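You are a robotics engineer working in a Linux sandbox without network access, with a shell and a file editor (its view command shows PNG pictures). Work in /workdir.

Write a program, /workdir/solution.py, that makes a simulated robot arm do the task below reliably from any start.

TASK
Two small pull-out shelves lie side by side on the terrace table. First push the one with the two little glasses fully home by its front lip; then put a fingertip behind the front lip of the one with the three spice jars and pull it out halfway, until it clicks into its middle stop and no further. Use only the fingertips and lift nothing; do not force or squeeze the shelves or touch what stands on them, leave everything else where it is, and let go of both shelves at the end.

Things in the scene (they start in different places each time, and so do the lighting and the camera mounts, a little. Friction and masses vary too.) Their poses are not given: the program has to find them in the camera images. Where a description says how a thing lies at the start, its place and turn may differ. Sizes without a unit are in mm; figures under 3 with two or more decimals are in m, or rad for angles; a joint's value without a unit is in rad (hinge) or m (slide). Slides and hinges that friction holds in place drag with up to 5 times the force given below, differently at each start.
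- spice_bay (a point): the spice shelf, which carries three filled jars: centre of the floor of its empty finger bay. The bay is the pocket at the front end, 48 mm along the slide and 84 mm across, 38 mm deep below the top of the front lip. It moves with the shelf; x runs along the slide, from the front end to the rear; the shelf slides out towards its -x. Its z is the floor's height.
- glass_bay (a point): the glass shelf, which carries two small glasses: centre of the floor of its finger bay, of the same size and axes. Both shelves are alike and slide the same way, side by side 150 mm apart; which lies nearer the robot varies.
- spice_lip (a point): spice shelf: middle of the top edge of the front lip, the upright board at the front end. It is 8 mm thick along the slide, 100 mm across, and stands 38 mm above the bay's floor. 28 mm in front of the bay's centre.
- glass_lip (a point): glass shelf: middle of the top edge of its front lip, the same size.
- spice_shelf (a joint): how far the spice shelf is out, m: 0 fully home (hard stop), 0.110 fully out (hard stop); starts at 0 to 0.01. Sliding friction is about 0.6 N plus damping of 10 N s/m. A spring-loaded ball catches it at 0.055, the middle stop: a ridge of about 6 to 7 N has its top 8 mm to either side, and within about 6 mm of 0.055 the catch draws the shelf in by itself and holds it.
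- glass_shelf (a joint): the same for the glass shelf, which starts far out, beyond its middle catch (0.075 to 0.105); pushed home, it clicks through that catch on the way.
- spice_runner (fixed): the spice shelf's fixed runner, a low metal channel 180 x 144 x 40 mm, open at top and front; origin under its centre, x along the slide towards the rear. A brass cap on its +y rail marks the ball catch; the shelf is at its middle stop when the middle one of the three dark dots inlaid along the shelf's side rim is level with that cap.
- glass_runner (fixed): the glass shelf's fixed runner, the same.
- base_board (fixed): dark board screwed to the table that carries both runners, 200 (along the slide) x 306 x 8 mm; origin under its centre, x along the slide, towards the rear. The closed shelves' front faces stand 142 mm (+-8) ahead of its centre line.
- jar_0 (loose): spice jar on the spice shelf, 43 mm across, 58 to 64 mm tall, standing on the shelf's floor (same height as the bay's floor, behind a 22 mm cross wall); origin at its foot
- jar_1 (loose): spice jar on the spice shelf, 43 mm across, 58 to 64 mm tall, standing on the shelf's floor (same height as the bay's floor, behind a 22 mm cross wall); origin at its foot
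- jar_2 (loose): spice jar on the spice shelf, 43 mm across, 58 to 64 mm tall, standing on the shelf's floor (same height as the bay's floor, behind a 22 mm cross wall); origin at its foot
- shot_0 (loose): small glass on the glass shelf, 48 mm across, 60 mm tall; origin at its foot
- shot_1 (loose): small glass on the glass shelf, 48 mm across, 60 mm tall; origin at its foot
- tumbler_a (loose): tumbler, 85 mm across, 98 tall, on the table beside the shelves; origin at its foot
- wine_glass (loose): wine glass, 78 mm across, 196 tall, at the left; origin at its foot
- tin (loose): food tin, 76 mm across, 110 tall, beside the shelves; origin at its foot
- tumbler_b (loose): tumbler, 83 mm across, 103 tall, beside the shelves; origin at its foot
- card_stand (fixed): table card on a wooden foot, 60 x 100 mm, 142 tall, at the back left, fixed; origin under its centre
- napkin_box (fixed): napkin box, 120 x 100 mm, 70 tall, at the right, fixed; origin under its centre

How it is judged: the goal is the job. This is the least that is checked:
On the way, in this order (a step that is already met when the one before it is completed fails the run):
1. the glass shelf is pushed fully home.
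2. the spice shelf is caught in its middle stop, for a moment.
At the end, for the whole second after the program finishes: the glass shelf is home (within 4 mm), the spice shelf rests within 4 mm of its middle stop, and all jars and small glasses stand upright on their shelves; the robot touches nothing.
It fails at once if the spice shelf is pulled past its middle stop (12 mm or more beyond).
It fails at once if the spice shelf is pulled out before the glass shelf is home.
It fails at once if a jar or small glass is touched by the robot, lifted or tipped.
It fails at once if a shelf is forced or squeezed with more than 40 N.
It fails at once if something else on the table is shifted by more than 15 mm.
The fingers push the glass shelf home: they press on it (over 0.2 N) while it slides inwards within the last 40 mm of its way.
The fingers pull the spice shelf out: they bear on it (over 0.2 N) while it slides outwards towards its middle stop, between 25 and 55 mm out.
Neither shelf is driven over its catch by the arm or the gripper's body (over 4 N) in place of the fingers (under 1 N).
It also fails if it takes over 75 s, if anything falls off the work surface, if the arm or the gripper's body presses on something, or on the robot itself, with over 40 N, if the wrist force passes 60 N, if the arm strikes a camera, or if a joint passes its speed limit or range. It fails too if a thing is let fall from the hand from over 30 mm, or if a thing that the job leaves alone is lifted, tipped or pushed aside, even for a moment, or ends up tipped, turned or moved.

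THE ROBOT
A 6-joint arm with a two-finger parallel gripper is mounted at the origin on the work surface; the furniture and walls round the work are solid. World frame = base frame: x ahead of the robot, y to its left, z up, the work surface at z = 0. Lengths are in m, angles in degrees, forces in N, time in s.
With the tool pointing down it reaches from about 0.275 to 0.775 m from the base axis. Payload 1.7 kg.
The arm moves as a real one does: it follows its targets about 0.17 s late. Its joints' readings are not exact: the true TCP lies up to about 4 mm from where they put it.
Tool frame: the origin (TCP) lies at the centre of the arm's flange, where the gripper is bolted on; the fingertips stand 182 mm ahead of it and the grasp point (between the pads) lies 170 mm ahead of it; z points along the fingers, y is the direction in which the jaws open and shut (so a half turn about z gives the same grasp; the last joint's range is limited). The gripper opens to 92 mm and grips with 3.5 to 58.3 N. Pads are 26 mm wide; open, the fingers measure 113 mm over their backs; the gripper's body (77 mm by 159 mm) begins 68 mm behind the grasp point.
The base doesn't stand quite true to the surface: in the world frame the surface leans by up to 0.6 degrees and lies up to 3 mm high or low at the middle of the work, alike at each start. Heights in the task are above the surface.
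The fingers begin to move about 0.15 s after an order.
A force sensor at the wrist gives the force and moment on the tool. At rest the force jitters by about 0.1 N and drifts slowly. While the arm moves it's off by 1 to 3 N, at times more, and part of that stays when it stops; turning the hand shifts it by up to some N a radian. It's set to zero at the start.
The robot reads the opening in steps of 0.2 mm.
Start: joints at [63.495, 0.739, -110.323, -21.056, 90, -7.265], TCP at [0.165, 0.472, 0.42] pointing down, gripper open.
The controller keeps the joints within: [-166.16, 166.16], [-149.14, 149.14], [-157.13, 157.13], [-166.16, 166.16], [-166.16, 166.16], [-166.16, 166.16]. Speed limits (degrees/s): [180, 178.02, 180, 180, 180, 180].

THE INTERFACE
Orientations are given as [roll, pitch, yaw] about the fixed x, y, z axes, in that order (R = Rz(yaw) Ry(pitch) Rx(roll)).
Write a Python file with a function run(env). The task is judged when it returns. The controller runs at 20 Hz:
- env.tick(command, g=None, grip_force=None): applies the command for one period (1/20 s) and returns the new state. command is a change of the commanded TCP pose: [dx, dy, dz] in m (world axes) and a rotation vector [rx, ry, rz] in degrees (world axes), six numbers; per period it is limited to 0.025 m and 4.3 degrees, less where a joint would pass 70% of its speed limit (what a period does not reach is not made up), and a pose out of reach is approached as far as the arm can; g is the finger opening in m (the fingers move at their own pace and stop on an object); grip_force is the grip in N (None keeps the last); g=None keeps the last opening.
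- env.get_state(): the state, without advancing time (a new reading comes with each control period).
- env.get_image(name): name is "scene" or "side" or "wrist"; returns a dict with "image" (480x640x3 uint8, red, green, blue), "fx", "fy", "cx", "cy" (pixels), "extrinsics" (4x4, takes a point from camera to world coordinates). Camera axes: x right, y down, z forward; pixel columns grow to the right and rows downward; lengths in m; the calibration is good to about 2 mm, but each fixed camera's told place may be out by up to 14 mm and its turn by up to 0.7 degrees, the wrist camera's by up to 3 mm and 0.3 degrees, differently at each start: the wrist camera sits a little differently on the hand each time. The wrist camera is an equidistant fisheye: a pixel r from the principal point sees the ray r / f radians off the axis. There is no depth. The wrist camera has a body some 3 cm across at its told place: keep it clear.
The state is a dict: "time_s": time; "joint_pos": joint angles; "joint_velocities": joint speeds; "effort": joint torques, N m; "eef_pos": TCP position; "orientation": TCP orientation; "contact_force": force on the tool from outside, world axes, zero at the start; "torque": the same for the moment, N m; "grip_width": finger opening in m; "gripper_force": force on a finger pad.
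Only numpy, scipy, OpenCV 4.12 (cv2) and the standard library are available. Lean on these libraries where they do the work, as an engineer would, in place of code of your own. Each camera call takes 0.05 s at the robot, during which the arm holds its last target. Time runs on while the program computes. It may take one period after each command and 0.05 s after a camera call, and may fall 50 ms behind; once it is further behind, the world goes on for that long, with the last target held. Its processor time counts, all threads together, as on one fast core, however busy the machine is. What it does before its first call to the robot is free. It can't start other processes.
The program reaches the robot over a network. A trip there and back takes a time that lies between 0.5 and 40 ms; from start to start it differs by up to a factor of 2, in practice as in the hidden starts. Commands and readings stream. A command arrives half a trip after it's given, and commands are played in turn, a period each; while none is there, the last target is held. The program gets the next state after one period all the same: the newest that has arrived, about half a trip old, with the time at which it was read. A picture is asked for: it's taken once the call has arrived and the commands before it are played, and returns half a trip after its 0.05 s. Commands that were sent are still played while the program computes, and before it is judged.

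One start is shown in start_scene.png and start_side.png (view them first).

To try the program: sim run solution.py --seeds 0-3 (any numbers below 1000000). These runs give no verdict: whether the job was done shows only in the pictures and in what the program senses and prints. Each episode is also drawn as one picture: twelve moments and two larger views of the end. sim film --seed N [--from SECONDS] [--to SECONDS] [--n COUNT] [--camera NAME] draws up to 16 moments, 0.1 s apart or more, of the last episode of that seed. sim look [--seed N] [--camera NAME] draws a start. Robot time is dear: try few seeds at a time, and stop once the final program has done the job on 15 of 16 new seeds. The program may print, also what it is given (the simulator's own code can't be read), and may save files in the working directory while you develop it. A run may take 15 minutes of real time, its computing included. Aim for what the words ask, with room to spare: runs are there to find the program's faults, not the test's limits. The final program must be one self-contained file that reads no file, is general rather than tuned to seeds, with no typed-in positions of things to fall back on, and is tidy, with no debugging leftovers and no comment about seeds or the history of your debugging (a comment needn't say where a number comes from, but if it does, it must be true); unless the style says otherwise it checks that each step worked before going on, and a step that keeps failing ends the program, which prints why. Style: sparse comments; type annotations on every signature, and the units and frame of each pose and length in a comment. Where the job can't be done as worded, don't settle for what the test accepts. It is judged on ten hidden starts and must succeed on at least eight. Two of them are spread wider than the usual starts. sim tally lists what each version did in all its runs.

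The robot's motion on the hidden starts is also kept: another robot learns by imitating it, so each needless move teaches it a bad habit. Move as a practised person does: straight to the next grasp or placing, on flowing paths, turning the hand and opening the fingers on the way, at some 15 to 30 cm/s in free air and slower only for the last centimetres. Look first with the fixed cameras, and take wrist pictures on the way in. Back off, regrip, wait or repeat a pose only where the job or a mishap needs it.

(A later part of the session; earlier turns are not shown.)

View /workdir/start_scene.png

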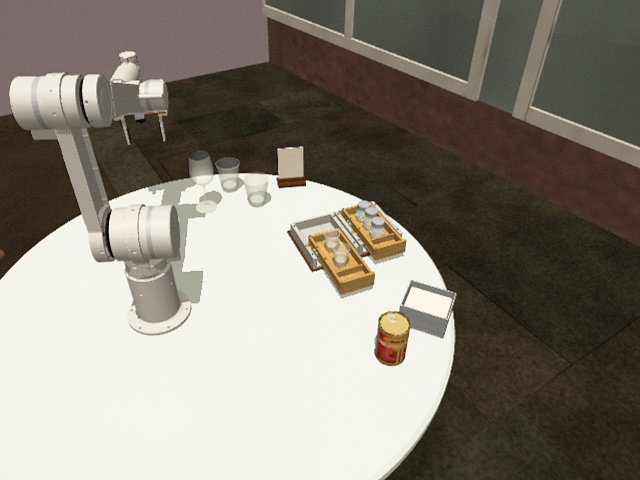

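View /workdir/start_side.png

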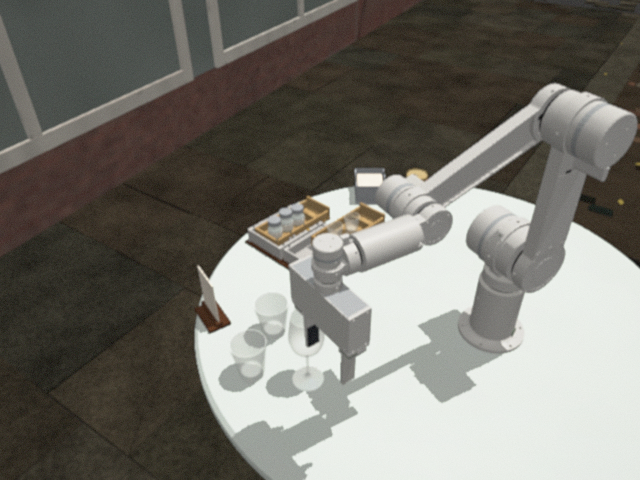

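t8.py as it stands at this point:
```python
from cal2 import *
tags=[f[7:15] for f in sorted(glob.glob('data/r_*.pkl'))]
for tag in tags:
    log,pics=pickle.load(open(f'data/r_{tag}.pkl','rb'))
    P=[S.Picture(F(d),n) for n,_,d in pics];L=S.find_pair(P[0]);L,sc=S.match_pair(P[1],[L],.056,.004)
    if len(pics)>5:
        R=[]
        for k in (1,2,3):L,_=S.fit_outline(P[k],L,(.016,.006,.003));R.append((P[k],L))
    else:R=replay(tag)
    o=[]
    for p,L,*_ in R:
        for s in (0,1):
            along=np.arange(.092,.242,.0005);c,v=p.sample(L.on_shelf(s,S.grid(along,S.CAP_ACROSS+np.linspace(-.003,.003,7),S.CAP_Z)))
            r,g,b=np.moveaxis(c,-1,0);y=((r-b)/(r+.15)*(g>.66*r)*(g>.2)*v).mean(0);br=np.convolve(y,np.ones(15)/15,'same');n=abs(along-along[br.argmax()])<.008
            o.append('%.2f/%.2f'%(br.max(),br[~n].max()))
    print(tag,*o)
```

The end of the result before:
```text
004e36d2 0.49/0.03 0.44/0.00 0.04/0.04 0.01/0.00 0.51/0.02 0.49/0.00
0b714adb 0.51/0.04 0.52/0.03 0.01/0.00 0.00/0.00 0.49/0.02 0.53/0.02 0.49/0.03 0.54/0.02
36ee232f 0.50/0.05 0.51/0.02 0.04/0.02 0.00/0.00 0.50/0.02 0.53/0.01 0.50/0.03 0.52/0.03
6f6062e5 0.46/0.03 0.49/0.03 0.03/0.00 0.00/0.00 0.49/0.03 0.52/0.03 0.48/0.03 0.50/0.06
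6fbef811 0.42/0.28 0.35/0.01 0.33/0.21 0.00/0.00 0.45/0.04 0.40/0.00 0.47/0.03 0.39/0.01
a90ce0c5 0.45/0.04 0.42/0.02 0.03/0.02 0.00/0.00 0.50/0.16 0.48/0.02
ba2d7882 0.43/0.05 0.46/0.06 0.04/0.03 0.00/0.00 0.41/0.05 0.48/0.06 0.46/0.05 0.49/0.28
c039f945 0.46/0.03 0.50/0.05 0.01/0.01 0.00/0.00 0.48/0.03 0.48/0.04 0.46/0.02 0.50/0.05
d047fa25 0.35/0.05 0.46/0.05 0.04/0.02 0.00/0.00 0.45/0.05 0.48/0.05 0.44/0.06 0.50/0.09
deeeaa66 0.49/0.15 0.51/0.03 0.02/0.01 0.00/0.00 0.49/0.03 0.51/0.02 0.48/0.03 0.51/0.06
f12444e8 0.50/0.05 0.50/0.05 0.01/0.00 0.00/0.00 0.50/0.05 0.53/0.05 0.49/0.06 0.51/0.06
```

```bash
cd /workdir; sed -i 's/y=((r-b)\/(r+.15)\*(g>.66\*r)\*(g>.2)\*v)/y=(np.maximum((g-b)-.3*(r-g),0)\/(g+.15)*(g>.68*r)*(g>.22)*v)/' t8.py; python3 t8.py
```

```text
004e36d2 0.31/0.02 0.25/0.01 0.03/0.02 0.00/0.00 0.34/0.02 0.31/0.01
0b714adb 0.29/0.01 0.30/0.01 0.01/0.00 0.00/0.00 0.28/0.01 0.35/0.01 0.28/0.01 0.33/0.01
36ee232f 0.29/0.01 0.29/0.01 0.01/0.01 0.00/0.00 0.29/0.01 0.32/0.01 0.29/0.01 0.32/0.01
6f6062e5 0.28/0.01 0.29/0.01 0.00/0.00 0.00/0.00 0.30/0.01 0.33/0.01 0.31/0.01 0.33/0.02
6fbef811 0.30/0.07 0.25/0.01 0.07/0.05 0.00/0.00 0.32/0.01 0.26/0.01 0.33/0.01 0.25/0.02
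a90ce0c5 0.27/0.02 0.26/0.01 0.01/0.01 0.00/0.00 0.32/0.03 0.30/0.01
ba2d7882 0.25/0.01 0.25/0.01 0.03/0.03 0.00/0.00 0.24/0.01 0.29/0.01 0.30/0.01 0.31/0.02
c039f945 0.30/0.01 0.33/0.01 0.00/0.00 0.00/0.00 0.31/0.01 0.37/0.02 0.31/0.01 0.35/0.01
d047fa25 0.16/0.02 0.23/0.01 0.02/0.02 0.00/0.00 0.22/0.03 0.26/0.03 0.23/0.04 0.28/0.04
deeeaa66 0.34/0.04 0.32/0.01 0.00/0.00 0.00/0.00 0.32/0.02 0.37/0.01 0.33/0.02 0.37/0.01
f12444e8 0.30/0.01 0.30/0.01 0.00/0.00 0.00/0.00 0.31/0.01 0.34/0.01 0.30/0.01 0.32/0.01
```

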